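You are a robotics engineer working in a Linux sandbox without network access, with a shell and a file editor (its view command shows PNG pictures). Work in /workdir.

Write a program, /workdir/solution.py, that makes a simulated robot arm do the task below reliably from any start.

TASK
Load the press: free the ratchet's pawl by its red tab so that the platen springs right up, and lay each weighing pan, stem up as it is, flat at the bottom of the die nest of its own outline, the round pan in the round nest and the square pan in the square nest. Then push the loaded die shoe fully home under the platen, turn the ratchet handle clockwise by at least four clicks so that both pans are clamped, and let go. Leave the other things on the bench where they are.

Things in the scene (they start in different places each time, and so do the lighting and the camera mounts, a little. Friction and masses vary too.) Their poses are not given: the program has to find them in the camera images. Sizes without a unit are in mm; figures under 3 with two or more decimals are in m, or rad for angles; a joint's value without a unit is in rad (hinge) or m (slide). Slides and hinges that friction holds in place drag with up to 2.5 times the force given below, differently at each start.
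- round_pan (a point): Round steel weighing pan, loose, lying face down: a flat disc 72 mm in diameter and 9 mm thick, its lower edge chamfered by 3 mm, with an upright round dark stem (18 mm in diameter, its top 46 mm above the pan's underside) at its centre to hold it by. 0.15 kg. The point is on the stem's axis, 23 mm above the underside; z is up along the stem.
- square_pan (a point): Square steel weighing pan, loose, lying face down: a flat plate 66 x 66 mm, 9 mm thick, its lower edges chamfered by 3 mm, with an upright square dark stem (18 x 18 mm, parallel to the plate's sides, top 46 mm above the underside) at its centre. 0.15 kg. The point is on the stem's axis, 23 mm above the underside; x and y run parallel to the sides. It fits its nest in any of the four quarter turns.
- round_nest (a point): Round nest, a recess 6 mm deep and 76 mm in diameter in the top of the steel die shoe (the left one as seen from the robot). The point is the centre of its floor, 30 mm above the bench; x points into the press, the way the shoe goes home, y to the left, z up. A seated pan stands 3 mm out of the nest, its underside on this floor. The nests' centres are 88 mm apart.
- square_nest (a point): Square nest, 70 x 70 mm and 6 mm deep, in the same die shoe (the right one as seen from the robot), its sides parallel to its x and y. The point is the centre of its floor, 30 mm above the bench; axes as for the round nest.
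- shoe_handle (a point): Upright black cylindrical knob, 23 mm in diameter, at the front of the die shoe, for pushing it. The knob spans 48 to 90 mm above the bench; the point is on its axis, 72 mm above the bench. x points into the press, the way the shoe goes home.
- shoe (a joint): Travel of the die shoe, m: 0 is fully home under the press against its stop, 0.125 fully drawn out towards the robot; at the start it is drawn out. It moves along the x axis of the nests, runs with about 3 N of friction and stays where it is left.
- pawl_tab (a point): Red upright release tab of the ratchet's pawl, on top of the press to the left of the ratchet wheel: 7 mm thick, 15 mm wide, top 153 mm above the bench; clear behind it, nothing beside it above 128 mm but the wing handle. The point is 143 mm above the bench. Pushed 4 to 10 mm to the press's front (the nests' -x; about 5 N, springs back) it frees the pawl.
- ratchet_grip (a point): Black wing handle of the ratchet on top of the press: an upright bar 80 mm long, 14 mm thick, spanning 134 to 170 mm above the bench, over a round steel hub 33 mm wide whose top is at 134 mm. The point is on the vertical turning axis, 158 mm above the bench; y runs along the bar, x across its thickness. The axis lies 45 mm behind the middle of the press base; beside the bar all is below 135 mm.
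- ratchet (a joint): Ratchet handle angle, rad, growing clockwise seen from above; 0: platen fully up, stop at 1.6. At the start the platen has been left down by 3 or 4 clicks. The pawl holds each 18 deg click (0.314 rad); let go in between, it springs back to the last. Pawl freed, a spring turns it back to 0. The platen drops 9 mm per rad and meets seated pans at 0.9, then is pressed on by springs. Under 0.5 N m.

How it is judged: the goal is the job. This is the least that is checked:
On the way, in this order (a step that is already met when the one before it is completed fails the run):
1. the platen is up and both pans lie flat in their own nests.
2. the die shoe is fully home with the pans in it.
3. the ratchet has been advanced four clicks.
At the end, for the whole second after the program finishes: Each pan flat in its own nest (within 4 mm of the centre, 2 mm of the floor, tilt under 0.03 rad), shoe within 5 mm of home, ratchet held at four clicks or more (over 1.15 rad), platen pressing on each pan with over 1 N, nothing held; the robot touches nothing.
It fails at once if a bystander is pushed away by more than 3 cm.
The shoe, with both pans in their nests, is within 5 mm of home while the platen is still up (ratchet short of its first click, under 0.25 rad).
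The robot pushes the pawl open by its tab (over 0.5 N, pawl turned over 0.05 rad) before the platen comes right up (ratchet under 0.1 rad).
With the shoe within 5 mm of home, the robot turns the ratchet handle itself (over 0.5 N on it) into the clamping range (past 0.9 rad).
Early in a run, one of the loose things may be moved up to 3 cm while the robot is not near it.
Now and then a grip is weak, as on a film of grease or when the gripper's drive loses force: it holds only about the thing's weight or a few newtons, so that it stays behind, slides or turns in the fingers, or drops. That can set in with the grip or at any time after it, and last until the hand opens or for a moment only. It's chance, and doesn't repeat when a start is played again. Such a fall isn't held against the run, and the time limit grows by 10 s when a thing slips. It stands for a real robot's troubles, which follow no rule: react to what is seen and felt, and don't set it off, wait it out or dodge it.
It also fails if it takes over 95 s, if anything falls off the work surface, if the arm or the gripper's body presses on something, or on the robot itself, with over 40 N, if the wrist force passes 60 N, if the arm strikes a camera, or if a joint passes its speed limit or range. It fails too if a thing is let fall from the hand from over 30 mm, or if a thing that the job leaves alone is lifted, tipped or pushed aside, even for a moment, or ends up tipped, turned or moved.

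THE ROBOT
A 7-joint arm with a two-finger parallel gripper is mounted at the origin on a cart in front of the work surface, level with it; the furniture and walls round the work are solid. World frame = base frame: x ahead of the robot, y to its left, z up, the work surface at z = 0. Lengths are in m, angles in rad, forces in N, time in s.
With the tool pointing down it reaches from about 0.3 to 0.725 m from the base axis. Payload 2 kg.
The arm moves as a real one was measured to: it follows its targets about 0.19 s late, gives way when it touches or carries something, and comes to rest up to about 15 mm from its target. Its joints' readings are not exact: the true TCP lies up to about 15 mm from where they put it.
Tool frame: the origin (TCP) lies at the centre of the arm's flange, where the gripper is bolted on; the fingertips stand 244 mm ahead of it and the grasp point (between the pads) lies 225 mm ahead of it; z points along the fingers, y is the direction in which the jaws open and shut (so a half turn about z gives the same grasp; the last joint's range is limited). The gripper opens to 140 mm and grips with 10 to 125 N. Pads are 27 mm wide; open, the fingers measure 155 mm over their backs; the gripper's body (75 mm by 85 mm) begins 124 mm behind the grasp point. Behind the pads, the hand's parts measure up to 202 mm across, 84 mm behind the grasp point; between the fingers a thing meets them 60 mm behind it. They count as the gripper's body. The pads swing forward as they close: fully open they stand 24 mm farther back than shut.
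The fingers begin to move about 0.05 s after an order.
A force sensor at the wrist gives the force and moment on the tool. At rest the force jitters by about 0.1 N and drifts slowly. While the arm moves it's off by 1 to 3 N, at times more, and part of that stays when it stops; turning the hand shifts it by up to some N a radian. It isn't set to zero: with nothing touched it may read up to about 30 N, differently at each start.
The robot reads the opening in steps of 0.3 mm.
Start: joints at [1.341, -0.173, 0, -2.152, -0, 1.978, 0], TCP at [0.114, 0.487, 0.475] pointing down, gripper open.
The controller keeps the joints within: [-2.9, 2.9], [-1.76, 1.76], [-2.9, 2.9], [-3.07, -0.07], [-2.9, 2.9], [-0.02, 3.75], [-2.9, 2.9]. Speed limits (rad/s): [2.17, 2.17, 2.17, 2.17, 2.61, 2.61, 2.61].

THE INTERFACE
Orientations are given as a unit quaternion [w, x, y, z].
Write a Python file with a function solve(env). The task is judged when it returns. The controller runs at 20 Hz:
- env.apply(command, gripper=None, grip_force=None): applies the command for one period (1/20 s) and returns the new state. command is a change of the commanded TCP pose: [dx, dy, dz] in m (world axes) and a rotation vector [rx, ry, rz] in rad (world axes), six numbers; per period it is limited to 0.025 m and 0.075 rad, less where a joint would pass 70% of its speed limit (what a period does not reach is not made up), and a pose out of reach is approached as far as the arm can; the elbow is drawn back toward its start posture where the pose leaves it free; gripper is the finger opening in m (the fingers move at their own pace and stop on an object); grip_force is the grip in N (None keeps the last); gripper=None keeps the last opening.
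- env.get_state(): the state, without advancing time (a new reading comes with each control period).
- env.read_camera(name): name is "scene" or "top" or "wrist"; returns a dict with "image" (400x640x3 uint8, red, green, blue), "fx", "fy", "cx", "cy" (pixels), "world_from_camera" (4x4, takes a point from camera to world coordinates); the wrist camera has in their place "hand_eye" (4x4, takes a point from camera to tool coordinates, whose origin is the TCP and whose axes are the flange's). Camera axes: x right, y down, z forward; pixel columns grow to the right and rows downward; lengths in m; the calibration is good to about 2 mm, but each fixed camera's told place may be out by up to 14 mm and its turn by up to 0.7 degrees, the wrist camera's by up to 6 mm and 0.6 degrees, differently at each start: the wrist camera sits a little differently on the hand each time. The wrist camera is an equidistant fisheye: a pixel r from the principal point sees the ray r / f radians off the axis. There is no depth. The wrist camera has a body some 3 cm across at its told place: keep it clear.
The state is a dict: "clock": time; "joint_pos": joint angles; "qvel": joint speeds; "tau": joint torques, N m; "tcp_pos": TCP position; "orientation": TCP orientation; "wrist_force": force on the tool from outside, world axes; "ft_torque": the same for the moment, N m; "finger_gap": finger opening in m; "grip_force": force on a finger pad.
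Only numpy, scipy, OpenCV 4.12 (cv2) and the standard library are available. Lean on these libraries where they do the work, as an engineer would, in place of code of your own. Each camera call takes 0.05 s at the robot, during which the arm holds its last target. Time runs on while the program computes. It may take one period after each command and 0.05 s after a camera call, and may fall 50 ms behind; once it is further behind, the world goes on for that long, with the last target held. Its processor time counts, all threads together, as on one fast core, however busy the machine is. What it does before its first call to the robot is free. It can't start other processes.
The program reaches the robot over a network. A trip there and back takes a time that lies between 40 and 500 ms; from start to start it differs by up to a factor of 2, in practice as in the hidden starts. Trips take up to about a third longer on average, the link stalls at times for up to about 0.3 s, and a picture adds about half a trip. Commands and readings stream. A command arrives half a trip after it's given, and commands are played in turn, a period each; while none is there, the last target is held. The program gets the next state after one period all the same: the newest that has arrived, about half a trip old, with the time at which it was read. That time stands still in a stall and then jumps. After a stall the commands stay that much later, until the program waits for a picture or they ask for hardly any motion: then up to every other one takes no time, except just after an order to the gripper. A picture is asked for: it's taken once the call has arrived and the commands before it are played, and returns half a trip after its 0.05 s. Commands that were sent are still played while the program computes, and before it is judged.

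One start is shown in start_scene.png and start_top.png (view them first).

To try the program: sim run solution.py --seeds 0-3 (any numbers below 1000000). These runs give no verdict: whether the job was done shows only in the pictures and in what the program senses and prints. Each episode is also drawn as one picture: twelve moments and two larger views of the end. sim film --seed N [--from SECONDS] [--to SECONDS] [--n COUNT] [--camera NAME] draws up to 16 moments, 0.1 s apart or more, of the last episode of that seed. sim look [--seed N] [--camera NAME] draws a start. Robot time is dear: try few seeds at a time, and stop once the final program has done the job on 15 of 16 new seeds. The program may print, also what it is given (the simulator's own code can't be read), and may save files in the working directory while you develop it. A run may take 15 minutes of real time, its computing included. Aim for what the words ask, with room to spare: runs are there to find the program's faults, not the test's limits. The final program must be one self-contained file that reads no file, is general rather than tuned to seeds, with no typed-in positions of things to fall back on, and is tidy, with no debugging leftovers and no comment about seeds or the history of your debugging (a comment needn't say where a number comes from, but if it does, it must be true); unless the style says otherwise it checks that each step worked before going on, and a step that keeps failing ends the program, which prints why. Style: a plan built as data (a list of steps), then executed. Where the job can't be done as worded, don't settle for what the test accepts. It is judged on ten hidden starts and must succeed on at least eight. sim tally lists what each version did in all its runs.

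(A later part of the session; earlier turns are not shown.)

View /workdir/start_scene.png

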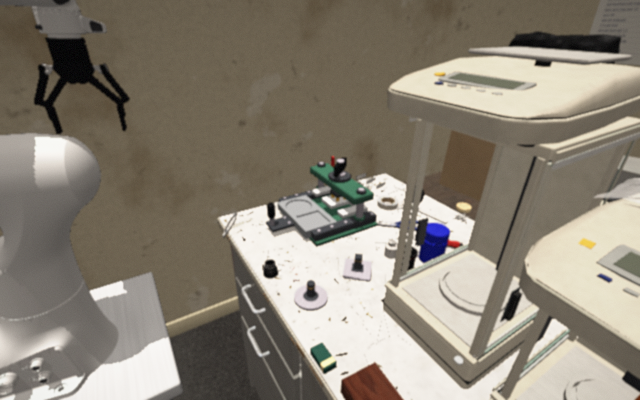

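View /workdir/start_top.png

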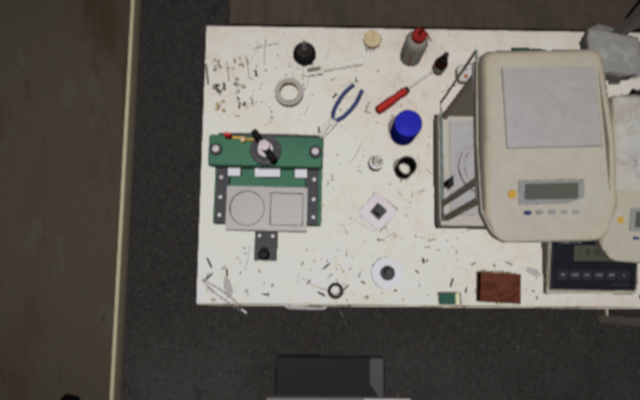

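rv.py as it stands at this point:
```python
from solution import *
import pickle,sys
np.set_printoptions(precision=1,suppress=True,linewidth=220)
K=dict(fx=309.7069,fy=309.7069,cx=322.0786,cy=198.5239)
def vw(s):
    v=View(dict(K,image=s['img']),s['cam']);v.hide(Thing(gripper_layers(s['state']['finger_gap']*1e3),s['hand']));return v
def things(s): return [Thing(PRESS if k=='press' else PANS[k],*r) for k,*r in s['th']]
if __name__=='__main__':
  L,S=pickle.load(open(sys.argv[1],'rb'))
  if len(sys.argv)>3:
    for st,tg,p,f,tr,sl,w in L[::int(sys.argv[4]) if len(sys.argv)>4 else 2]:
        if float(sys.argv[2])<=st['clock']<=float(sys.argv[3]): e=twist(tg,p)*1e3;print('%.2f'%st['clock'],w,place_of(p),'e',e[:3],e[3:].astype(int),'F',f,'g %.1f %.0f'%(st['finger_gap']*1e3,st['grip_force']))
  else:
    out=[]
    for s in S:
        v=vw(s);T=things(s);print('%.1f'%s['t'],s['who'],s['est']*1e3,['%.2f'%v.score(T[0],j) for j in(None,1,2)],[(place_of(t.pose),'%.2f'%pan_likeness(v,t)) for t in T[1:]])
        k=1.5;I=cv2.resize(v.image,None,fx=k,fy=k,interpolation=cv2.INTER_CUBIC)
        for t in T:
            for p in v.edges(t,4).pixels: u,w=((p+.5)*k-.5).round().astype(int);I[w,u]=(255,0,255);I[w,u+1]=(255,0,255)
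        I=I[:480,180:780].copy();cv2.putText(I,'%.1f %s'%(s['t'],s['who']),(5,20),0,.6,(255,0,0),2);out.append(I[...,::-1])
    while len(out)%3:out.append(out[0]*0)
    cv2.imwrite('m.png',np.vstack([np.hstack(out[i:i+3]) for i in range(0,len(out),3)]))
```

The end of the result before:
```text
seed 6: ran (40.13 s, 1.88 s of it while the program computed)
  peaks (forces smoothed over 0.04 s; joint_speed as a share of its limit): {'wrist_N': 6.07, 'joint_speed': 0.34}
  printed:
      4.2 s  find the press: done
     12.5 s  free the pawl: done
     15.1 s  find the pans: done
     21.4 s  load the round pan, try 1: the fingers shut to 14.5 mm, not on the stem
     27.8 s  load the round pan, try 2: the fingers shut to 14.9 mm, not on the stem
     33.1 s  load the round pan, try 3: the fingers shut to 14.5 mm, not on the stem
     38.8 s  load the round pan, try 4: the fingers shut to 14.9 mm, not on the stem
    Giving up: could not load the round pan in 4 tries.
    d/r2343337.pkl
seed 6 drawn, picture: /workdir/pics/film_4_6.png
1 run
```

```bash
cd /workdir; python3 rv.py d/r2343337.pkl; python3 rv.py d/r2343337.pkl 3 22 3
```

View /workdir/m.png

```text
4.2 find_press [  -1.5    2.1    6.2    3.7    1.1    2.2   -0.     0.1    0.3   -0.7   17.2  -12.    -2.4  668.7  139.1  -48.3  120.3 1243.1] ['0.80', '0.66', '0.93'] []
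7.8 look [  -1.1    2.     6.1    3.4   -1.1    2.6   -0.     0.4   -1.2   -0.6   19.7  -14.2   -5.3  667.8  139.   -46.4  120.1 1241.9] ['0.78', '0.63', '0.97'] []
12.5 read_ratchet [ -1.2   1.8   6.1   2.9  -0.2   3.   -0.   -0.3   0.8   0.2  16.8 -15.7  -6.7 667.7 140.8 -43.3 120.2   0.7] ['0.76', '0.66', '0.84'] []
15.1 look [ -1.2   1.7   6.2   2.5   0.1   3.2  -0.   -0.6   1.7  -0.3  16.  -16.  -12.6 668.  141.4 -35.6 120.2   0.8] ['0.94', '1.00', '0.00'] [(array([ 551.7, -135.7,    0. ]), '0.73'), (array([ 426.1, -100.7,    0. ]), '0.79')]
18.7 look [ -1.4   1.6   6.2   2.1   0.9   3.3  -0.   -1.4   2.9  -0.8  15.2 -16.8 -11.3 667.4 141.3 -34.3 121.2   0.8] ['0.52', '0.58', '0.00'] [(array([ 550. , -135.3,    0. ]), '0.93')]
25.5 look [ -1.4   1.7   6.3   2.3   1.1   3.2  -0.   -1.4   2.9  -1.   14.8 -16.5 -11.  667.5 141.2 -34.1 121.2   0.8] ['0.51', '0.58', '0.00'] [(array([ 551.5, -135.9,    0. ]), '0.92')]
31.2 look [ -1.4   1.7   6.4   2.4   1.2   3.1  -0.   -1.3   2.7  -1.2  14.5 -16.2 -10.7 667.5 141.3 -34.4 121.6   0.8] ['0.51', '0.59', '0.00'] [(array([ 551.2, -135.3,    0. ]), '0.93')]
36.8 look [ -1.4   1.8   6.5   2.6   1.4   3.   -0.   -1.2   2.7  -1.3  14.3 -16.  -10.5 667.6 141.  -33.6 121.2   0.8] ['0.49', '0.58', '0.00'] [(array([ 551.7, -135.1,    0. ]), '0.92')]
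3.14 find_press.settle [627.1 214.5 198.9] e [ 0.4 -2.4 -2.1] [ 0  0 -3] F [0.1 0.5 0. ] g 140.0 0
3.30 find_press.settle [626.9 218.4 199.6] e [ 0.2  1.5 -1.4] [7 1 0] F [-0.2  0.8  0.4] g 140.0 0
3.44 find_press.settle [627.1 220.  199.9] e [ 0.4  3.1 -1.1] [12  2  1] F [-0.2  0.2  0.1] g 140.0 0
3.60 find_press.settle [627.  221.5 200. ] e [ 0.3  4.6 -1. ] [18  4  2] F [-0.3 -0.1 -0.1] g 140.0 0
3.73 find_press.settle [627.  222.3 200. ] e [ 0.3  5.4 -1. ] [21  5  4] F [-0.5 -0.  -0. ] g 140.0 0
4.74 free_pawl.move [622.4 220.4 197.4] e [-4.4  3.5 -3.4] [ 6 17  9] F [-0.6 -0.1 -0. ] g 140.0 0
4.89 free_pawl.move [623.  218.5 197.5] e [-6.1  1.5  4. ] [ 0 15 11] F [-0.3  0.1 -0.1] g 140.0 0
5.05 free_pawl.move [627.2 216.6 197.5] e [-7.4 -0.6 21.5] [-4  3 13] F [-0.5  0.1  0.2] g 140.0 0
5.20 free_pawl.move [631.8 217.4 189.9] e [-8.4 -0.  31.4] [ 0 -3 15] F [-0.9 -0.   0.6] g 140.0 0
5.35 free_pawl.move [636.9 216.3 171.8] e [-5.4 -1.1 22.3] [ 1 -3 12] F [-0.6  0.  -0. ] g 140.0 0
5.50 free_pawl.move [640.8 215.5 153.8] e [-0.5 -2.  18.2] [ 0  0 10] F [ 0.4 -0.1 -0.4] g 140.0 0
5.64 free_pawl.move [642.6 216.2 142.4] e [ 2.7 -1.4 23.6] [ 1  0 10] F [ 0.  -0.   0.7] g 140.0 0
5.79 free_pawl.move [642.2 217.5 129.1] e [ 2.7 -0.1 15.1] [ 4 -1 11] F [-1.1  0.5  0.9] g 140.0 0
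5.94 free_pawl.settle [639.9 218.1 116. ] e [0.4 0.5 2. ] [ 5  2 12] F [-0.9 -0.  -0.3] g 140.0 0
6.09 free_pawl.settle [638.6 218.5 111.8] e [-0.9  1.  -2.2] [ 7  5 12] F [-0.8  0.6 -0.4] g 140.0 0
6.25 free_pawl.settle [638.9 219.  111.8] e [-0.6  1.5 -2.2] [9 4 8] F [-0.6  0.4  0.2] g 140.0 0
6.39 free_pawl.settle [638.9 219.2 111.7] e [-0.6  1.6 -2.3] [8 4 2] F [-0.4  0.5  0.3] g 140.0 0
6.54 free_pawl.settle [639.1 218.2 111.7] e [-0.4  0.6 -2.3] [ 2  3 -1] F [-0.8  0.4  0. ] g 140.0 0
6.69 free_pawl.settle [639.6 217.  112.1] e [ 0.1 -0.6 -2. ] [-3  0 -2] F [-0.8  0.  -0.4] g 140.0 0
6.84 free_pawl.settle [640.1 216.5 113.3] e [ 0.6 -1.1 -0.7] [-6 -2 -1] F [-0.4  0.4 -0.1] g 140.0 0
6.99 free_pawl.settle [640.4 217.1 114.8] e [ 0.9 -0.5  0.8] [-3 -3  0] F [-0.5  0.2  0.1] g 140.0 0
7.14 free_pawl.settle [640.5 217.8 115.8] e [1.  0.2 1.8] [ 0 -3 -1] F [-0.8  0.2  0.2] g 140.0 0
7.30 free_pawl.settle [640.3 218.4 115.8] e [0.8 0.8 1.7] [ 3 -2 -1] F [-0.7  0.1  0.3] g 140.0 0
7.44 free_pawl.settle [640.1 218.8 115.6] e [0.6 1.2 1.6] [ 5 -1 -1] F [-0.6  0.1  0.5] g 140.0 0
7.59 free_pawl.settle [639.8 219.1 115.4] e [0.3 1.5 1.4] [ 6  0 -1] F [-0.5 -0.1  0.3] g 140.0 0
8.15 free_pawl.move [639.3 216.5 114.6] e [ 0.6 -1.1  0.7] [0 0 4] F [-0.1  0.2  0.1] g 140.0 0
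8.31 free_pawl.move [639.3 216.2 114.5] e [ 5.8 -1.5  1.1] [-2  0  4] F [-0.   0.3 -0.1] g 140.0 0
8.45 free_pawl.move [637.7 216.3 113.9] e [ 8.1 -1.5  0.9] [-5  0  0] F [0.1 0.3 0. ] g 140.0 0
8.60 free_pawl.drive [633.7 216.9 112.9] e [ 7.3 -1.1 -0.1] [-5  0 -1] F [-0.2  0.5 -0. ] g 140.0 0
8.75 free_pawl.drive [630.5 217.2 112.9] e [ 8.5 -1.  -0.1] [-5  0 -1] F [ 0.2  0.4 -0. ] g 140.0 1
8.90 free_pawl.drive [630.5 217.3 112.5] e [13.  -1.  -0.6] [-3 -7 -2] F [ 2.   0.1 -1.1] g 140.0 1
9.06 free_pawl.drive [629.9 217.6 112. ] e [16.9 -1.  -1. ] [ -1 -14  -2] F [ 3.6  0.1 -1.5] g 140.0 2
9.20 free_pawl.drive [627.  218.4 111.9] e [18.5 -0.4 -1.2] [  0 -15   0] F [ 3.8 -0.  -0.9] g 140.0 1
9.36 free_pawl.wait [619.4 218.7 112.4] e [13.9 -0.2 -0.6] [ 0 -8 -2] F [ 2.2 -1.  -0.5] g 140.0 1
9.51 free_pawl.wait [616.1 218.1 112.4] e [10.7 -0.9 -0.6] [ 1 -8 -2] F [ 3.9 -0.9 -2.6] g 140.0 3
9.66 free_pawl.wait [616.3 218.2 112.3] e [10.8 -0.7 -0.7] [ 2 -8 -3] F [ 4.6 -0.6 -2. ] g 140.0 2
9.80 free_pawl.wait [616.2 218.3 112.3] e [10.8 -0.7 -0.7] [ 3 -8 -3] F [ 4.5 -0.7 -1.4] g 140.0 2
9.95 free_pawl.wait [616.3 218.3 112.4] e [10.8 -0.6 -0.7] [ 4 -8 -3] F [ 4.4 -0.6 -1. ] g 140.0 2
10.09 free_pawl.move [616.3 218.4 112.4] e [ 9.5 -0.5 -0.7] [ 4 -8 -3] F [ 4.1 -0.7 -1.3] g 140.0 2
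10.24 free_pawl.move [616.1 218.4 112.6] e [-0.7 -0.  -1.2] [ 5 -7 -3] F [ 4.8 -0.6 -2.3] g 140.0 2
10.41 free_pawl.move [616.4 218.3 113. ] e [-14.    0.5  -1.5] [ 3 -1 -4] F [ 3.9 -0.4 -2.7] g 140.0 1
10.48 free_pawl.move [616.9 218.3 113.7] e [-20.3   0.8  -1.3] [ 2  4 -4] F [ 1.3  0.8 -2. ] g 140.0 1
10.70 free_pawl.move [628.4 217.6 117.7] e [-9.1  0.2 -1.1] [ 1  9 -5] F [ 1.   0.2 -1. ] g 140.0 0
10.85 free_pawl.move [634.  216.5 118.3] e [ -3.4  -0.9 -30.5] [ 0 12 -6] F [ 0.3 -0.5 -0.2] g 140.0 0
11.00 free_pawl.move [634.7 216.7 121.6] e [ -2.8  -0.8 -63.9] [ 0 16 -6] F [-0.2 -0.2 -0.5] g 140.0 0
11.16 free_pawl.move [635.2 217.9 143.6] e [ -2.2   0.4 -52.4] [ 0 20 -5] F [ 0.1  0.2 -0.9] g 140.0 0
11.31 free_pawl.settle [636.6 219.1 180.2] e [ -0.8   1.7 -15.8] [ 3 13 -3] F [ 1.1 -0.1 -0.2] g 140.0 0
11.45 free_pawl.settle [637.4 219.6 202.1] e [0.  2.2 6. ] [ 8  1 -3] F [-0.1  0.3  1.7] g 140.0 0
11.60 free_pawl.settle [637.2 219.3 204.3] e [-0.2  1.8  8.3] [ 9  0 -3] F [-0.1  0.3  0.9] g 140.0 0
11.75 free_pawl.settle [636.3 218.7 202.7] e [-1.2  1.2  6.7] [ 7  2 -3] F [ 0.3  0.  -0. ] g 140.0 0
11.90 free_pawl.settle [635.8 217.  201.5] e [-1.6 -0.4  5.5] [ 3  3 -2] F [0.2 0.1 0.3] g 140.0 0
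12.05 free_pawl.settle [635.9 215.6 200.4] e [-1.6 -1.8  4.4] [-1  3 -1] F [-0.3  0.  -0. ] g 140.0 0
12.20 free_pawl.settle [635.8 215.1 199.1] e [-1.7 -2.3  3.1] [-4  5  0] F [-0.3  0.2 -0. ] g 140.0 0
12.79 survey.move [637.2 216.9 195.1] e [-0.2 -0.2 -0.9] [-5  0  3] F [-0.3  0.  -0. ] g 140.0 0
12.93 survey.move [637.3 216.9 195.1] e [ 2.3  5.5 -1.3] [-5  0 18] F [-0.  -0.1  0. ] g 140.0 0
13.09 survey.move [637.8 214.9 194.2] e [14.7 29.7 -3.7] [ -4   0 106] F [ 0.2  0.2 -0.2] g 140.0 0
13.23 survey.move [635.9 204.  192.8] e [29.6 55.8 -7.3] [ -5   0 191] F [ 1.2  1.6 -0.5] g 140.0 0
13.39 survey.move [627.4 171.2 194. ] e [38.1 60.4 -8.3] [ -8   2 213] F [ 1.1  0.3 -1.2] g 140.0 0
13.54 survey.move [613.1 129.8 198.7] e [40.7 56.4 -5.8] [ -7   3 217] F [-0.2  1.1 -0.9] g 140.0 0
13.68 survey.move [595.9  91.5 203.3] e [40.5 55.5 -3.4] [ -5   5 224] F [ 0.8  0.5 -0.9] g 140.0 0
13.83 survey.move [576.3  54.5 206.5] e [37.  54.1 -2.3] [  0   5 217] F [ 1.3 -0.9  0.6] g 140.0 0
13.99 survey.move [556.5  17.  208.5] e [25.7 35.2 -1.4] [  6   5 145] F [ 0.8 -0.6  0.2] g 140.0 0
14.13 survey.settle [541.4 -12.  210.2] e [11.4  8.   0.2] [ 6  4 57] F [-0.  -1.6 -0.1] g 140.0 0
14.28 survey.settle [532.4 -23.2 211.5] e [ 2.4 -3.2  1.5] [ 8  1 15] F [ 0.3 -2.1  0.5] g 140.0 0
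14.43 survey.settle [530.  -21.5 211.2] e [-0.  -1.5  1.2] [8 0 5] F [ 0.5 -1.   0.1] g 140.0 0
14.58 survey.settle [529.6 -17.8 210. ] e [-0.4  2.2  0. ] [6 0 3] F [ 1.2 -0.5  0. ] g 140.0 0
14.59 survey.settle [529.6 -17.7 210. ] e [-0.4  2.3 -0. ] [6 0 3] F [ 1.3 -0.3  0.2] g 140.0 0
15.49 go_over.move [529.4 -17.4 209.3] e [-0.2  1.2  1.3] [2 0 0] F [ 1.3 -0.6 -0. ] g 130.2 0
15.63 go_over.move [529.6 -16.5 208.9] e [-2.8 16.9 13.5] [1 0 1] F [ 1.3 -0.7 -0.2] g 94.8 0
15.79 go_over.move [531.  -20.8 204.9] e [-6.7 40.8 33.6] [ 1 -4 -2] F [1.4 0.1 0.5] g 56.9 0
15.93 go_over.move [534.7 -36.4 192.8] e [-8.5 54.8 46.8] [-1 -9 -2] F [ 0.9 -0.1  0.7] g 55.9 0
16.08 go_over.move [539.3 -65.5 169.3] e [-9.3 53.9 47.4] [ -1 -10  -2] F [0.7 0.3 1.2] g 55.9 0
16.24 go_over.move [543.7 -99.1 140.5] e [-7.7 35.2 38.8] [ 0 -8 -3] F [ 1.  -1.4  0.8] g 55.9 0
16.38 go_over.move [ 545.2 -123.5  116.4] e [-6.5 12.1 41.8] [ 0 -5 -5] F [ 1.3 -2.6 -1. ] g 55.9 0
16.54 pick.settle [ 548.3 -137.1   92.4] e [-3.4 -1.4 19.4] [ 0 -6 -6] F [ 1.6 -1.6 -0.2] g 55.9 0
16.68 pick.settle [ 549.5 -138.5   74.1] e [-2.2 -2.8  1.1] [-2  0 -4] F [ 2.  -1.9 -1. ] g 55.9 0
16.83 pick.settle [ 549.7 -135.9   68. ] e [-2.  -0.2 -5. ] [-2  4  0] F [ 1.6 -0.9 -1.2] g 55.9 0
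16.98 pick.settle [ 550.3 -134.7   68.1] e [-1.3  1.  -4.9] [0 3 1] F [ 1.1 -0.5 -0.1] g 55.9 0
17.05 pick.settle [ 550.6 -134.6   68.2] e [-1.   1.1 -4.8] [0 3 1] F [ 1.  -1.  -0.3] g 55.9 0
17.28 pick.settle [ 552.5 -135.    69.6] e [ 0.8  0.7 -3.4] [1 0 0] F [ 0.8 -0.8 -0.2] g 55.9 0
17.43 pick.settle [ 553.2 -135.2   70.1] e [ 1.6  0.5 -2.9] [ 1 -2  0] F [ 0.9 -0.4 -0.4] g 55.9 0
17.58 pick.settle [ 554.1 -135.    70.9] e [ 2.4  0.6 -2.1] [ 2 -4  0] F [ 1.4 -0.5 -0.5] g 55.9 0
17.74 pick.settle [ 554.8 -135.    72.4] e [ 3.1  0.7 -0.6] [ 3 -6  0] F [ 1.  -0.5 -0.6] g 55.9 0
17.88 pick.settle [ 554.  -134.4   74.1] e [2.4 1.2 1.1] [ 5 -5  0] F [ 1.4 -0.6 -0.1] g 55.9 0
18.03 pick.settle [ 553.6 -134.    75.5] e [1.9 1.7 2.5] [ 7 -5  0] F [ 1.2 -0.6 -0.2] g 55.9 0
18.18 pick.settle [ 553.1 -134.1   75.8] e [1.5 1.6 2.8] [ 6 -4  1] F [ 1.2 -0.6 -0.2] g 55.9 0
18.33 pick.settle [ 552.6 -134.9   75.7] e [0.9 0.8 2.7] [ 3 -2  3] F [ 1.1 -0.8 -0.2] g 55.9 0
18.90 pick.move [ 551.  -135.2   75. ] e [-0.6  0.5  2.3] [-1  1  2] F [ 1.  -0.8 -0.1] g 55.9 0
19.05 pick.move [ 550.9 -135.3   74.9] e [ 0.1  0.2 10.4] [-1  1  2] F [ 1.  -0.6 -0.2] g 55.9 0
19.21 pick.move [ 550.7 -135.7   72.2] e [ 0.7 -0.4 16. ] [-1  0  1] F [ 0.9 -0.6  0.2] g 55.9 0
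19.36 pick.move [ 549.5 -135.8   63.5] e [-0.4 -0.4 12.5] [-1  0  1] F [ 0.9 -0.5 -0. ] g 55.9 0
19.51 pick.move [ 548.5 -135.5   55.6] e [-1.5 -0.2 16.5] [0 2 1] F [ 1.1 -0.9 -0. ] g 55.9 0
19.65 pick.move [ 548.9 -135.4   48.6] e [-1.  -0.1 22. ] [-1  0  1] F [ 1.3 -0.8  0.6] g 55.9 0
19.81 pick.move [ 548.8 -135.5   36.9] e [-1.1 -0.1 18.1] [-1  0  1] F [ 1.5 -0.4  0.5] g 55.9 0
19.96 pick.settle [ 548.1 -135.5   25. ] e [-1.8 -0.1  7. ] [-1  1  1] F [ 1.6 -0.4 -0.6] g 55.9 0
20.09 pick.settle [ 547.7 -135.4   18.8] e [-2.3 -0.1  0.8] [-1  3  1] F [ 1.4 -0.1 -0.1] g 55.9 0
20.15 pick.settle [ 547.6 -135.3   17.8] e [-2.4  0.  -0.2] [0 4 1] F [ 1.3 -0.1 -0.2] g 55.9 0
20.40 pick.settle [ 548.1 -135.1   17.7] e [-1.9  0.2 -0.3] [0 2 1] F [ 1.2 -0.2  0. ] g 55.9 0
20.55 pick.settle [ 548.2 -135.1   17.7] e [-1.8  0.2 -0.3] [0 2 1] F [ 1.1 -0.4  0.1] g 55.9 0
20.70 pick.settle [ 548.5 -134.9   17.7] e [-1.5  0.4 -0.3] [0 1 1] F [ 1.  -0.6  0.1] g 55.9 0
20.86 sj.set_jaws [ 548.9 -134.8   18. ] e [-1.1  0.5 -0. ] [1 0 1] F [ 1.  -0.6  0. ] g 55.9 0
21.00 sj.set_jaws [ 549.9 -135.    18.6] e [-0.1  0.4  0.6] [1 0 1] F [ 0.9 -0.6  0.1] g 55.9 0
21.16 sj.set_jaws [ 551.2 -135.2   19.5] e [1.2 0.2 1.5] [ 1 -3  1] F [ 1.  -1.  -0.1] g 35.7 0
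21.30 sj.set_jaws [ 552.5 -135.4   20.3] e [ 2.5 -0.   2.3] [ 0 -5  1] F [ 1.4 -0.4 -0.7] g 14.5 60
21.45 back_off.move [ 552.4 -135.3   20. ] e [ 0.  0. -0.] [0 0 0] F [ 1.6 -0.8 -0.3] g 14.5 60
21.61 sj.set_jaws [ 552.4 -135.3   20. ] e [ 0. -0. -0.] [0 0 0] F [ 1.6 -0.9  0.2] g 14.5 60
21.76 sj.set_jaws [ 552.4 -135.2   19.9] e [ 0.   0.1 -0. ] [0 0 0] F [ 1.4 -0.9  0.2] g 22.4 0
21.91 sj.set_jaws [ 552.6 -135.1   20. ] e [0.3 0.3 0.1] [1 0 0] F [ 1.4 -0.8  0.2] g 55.6 0
```

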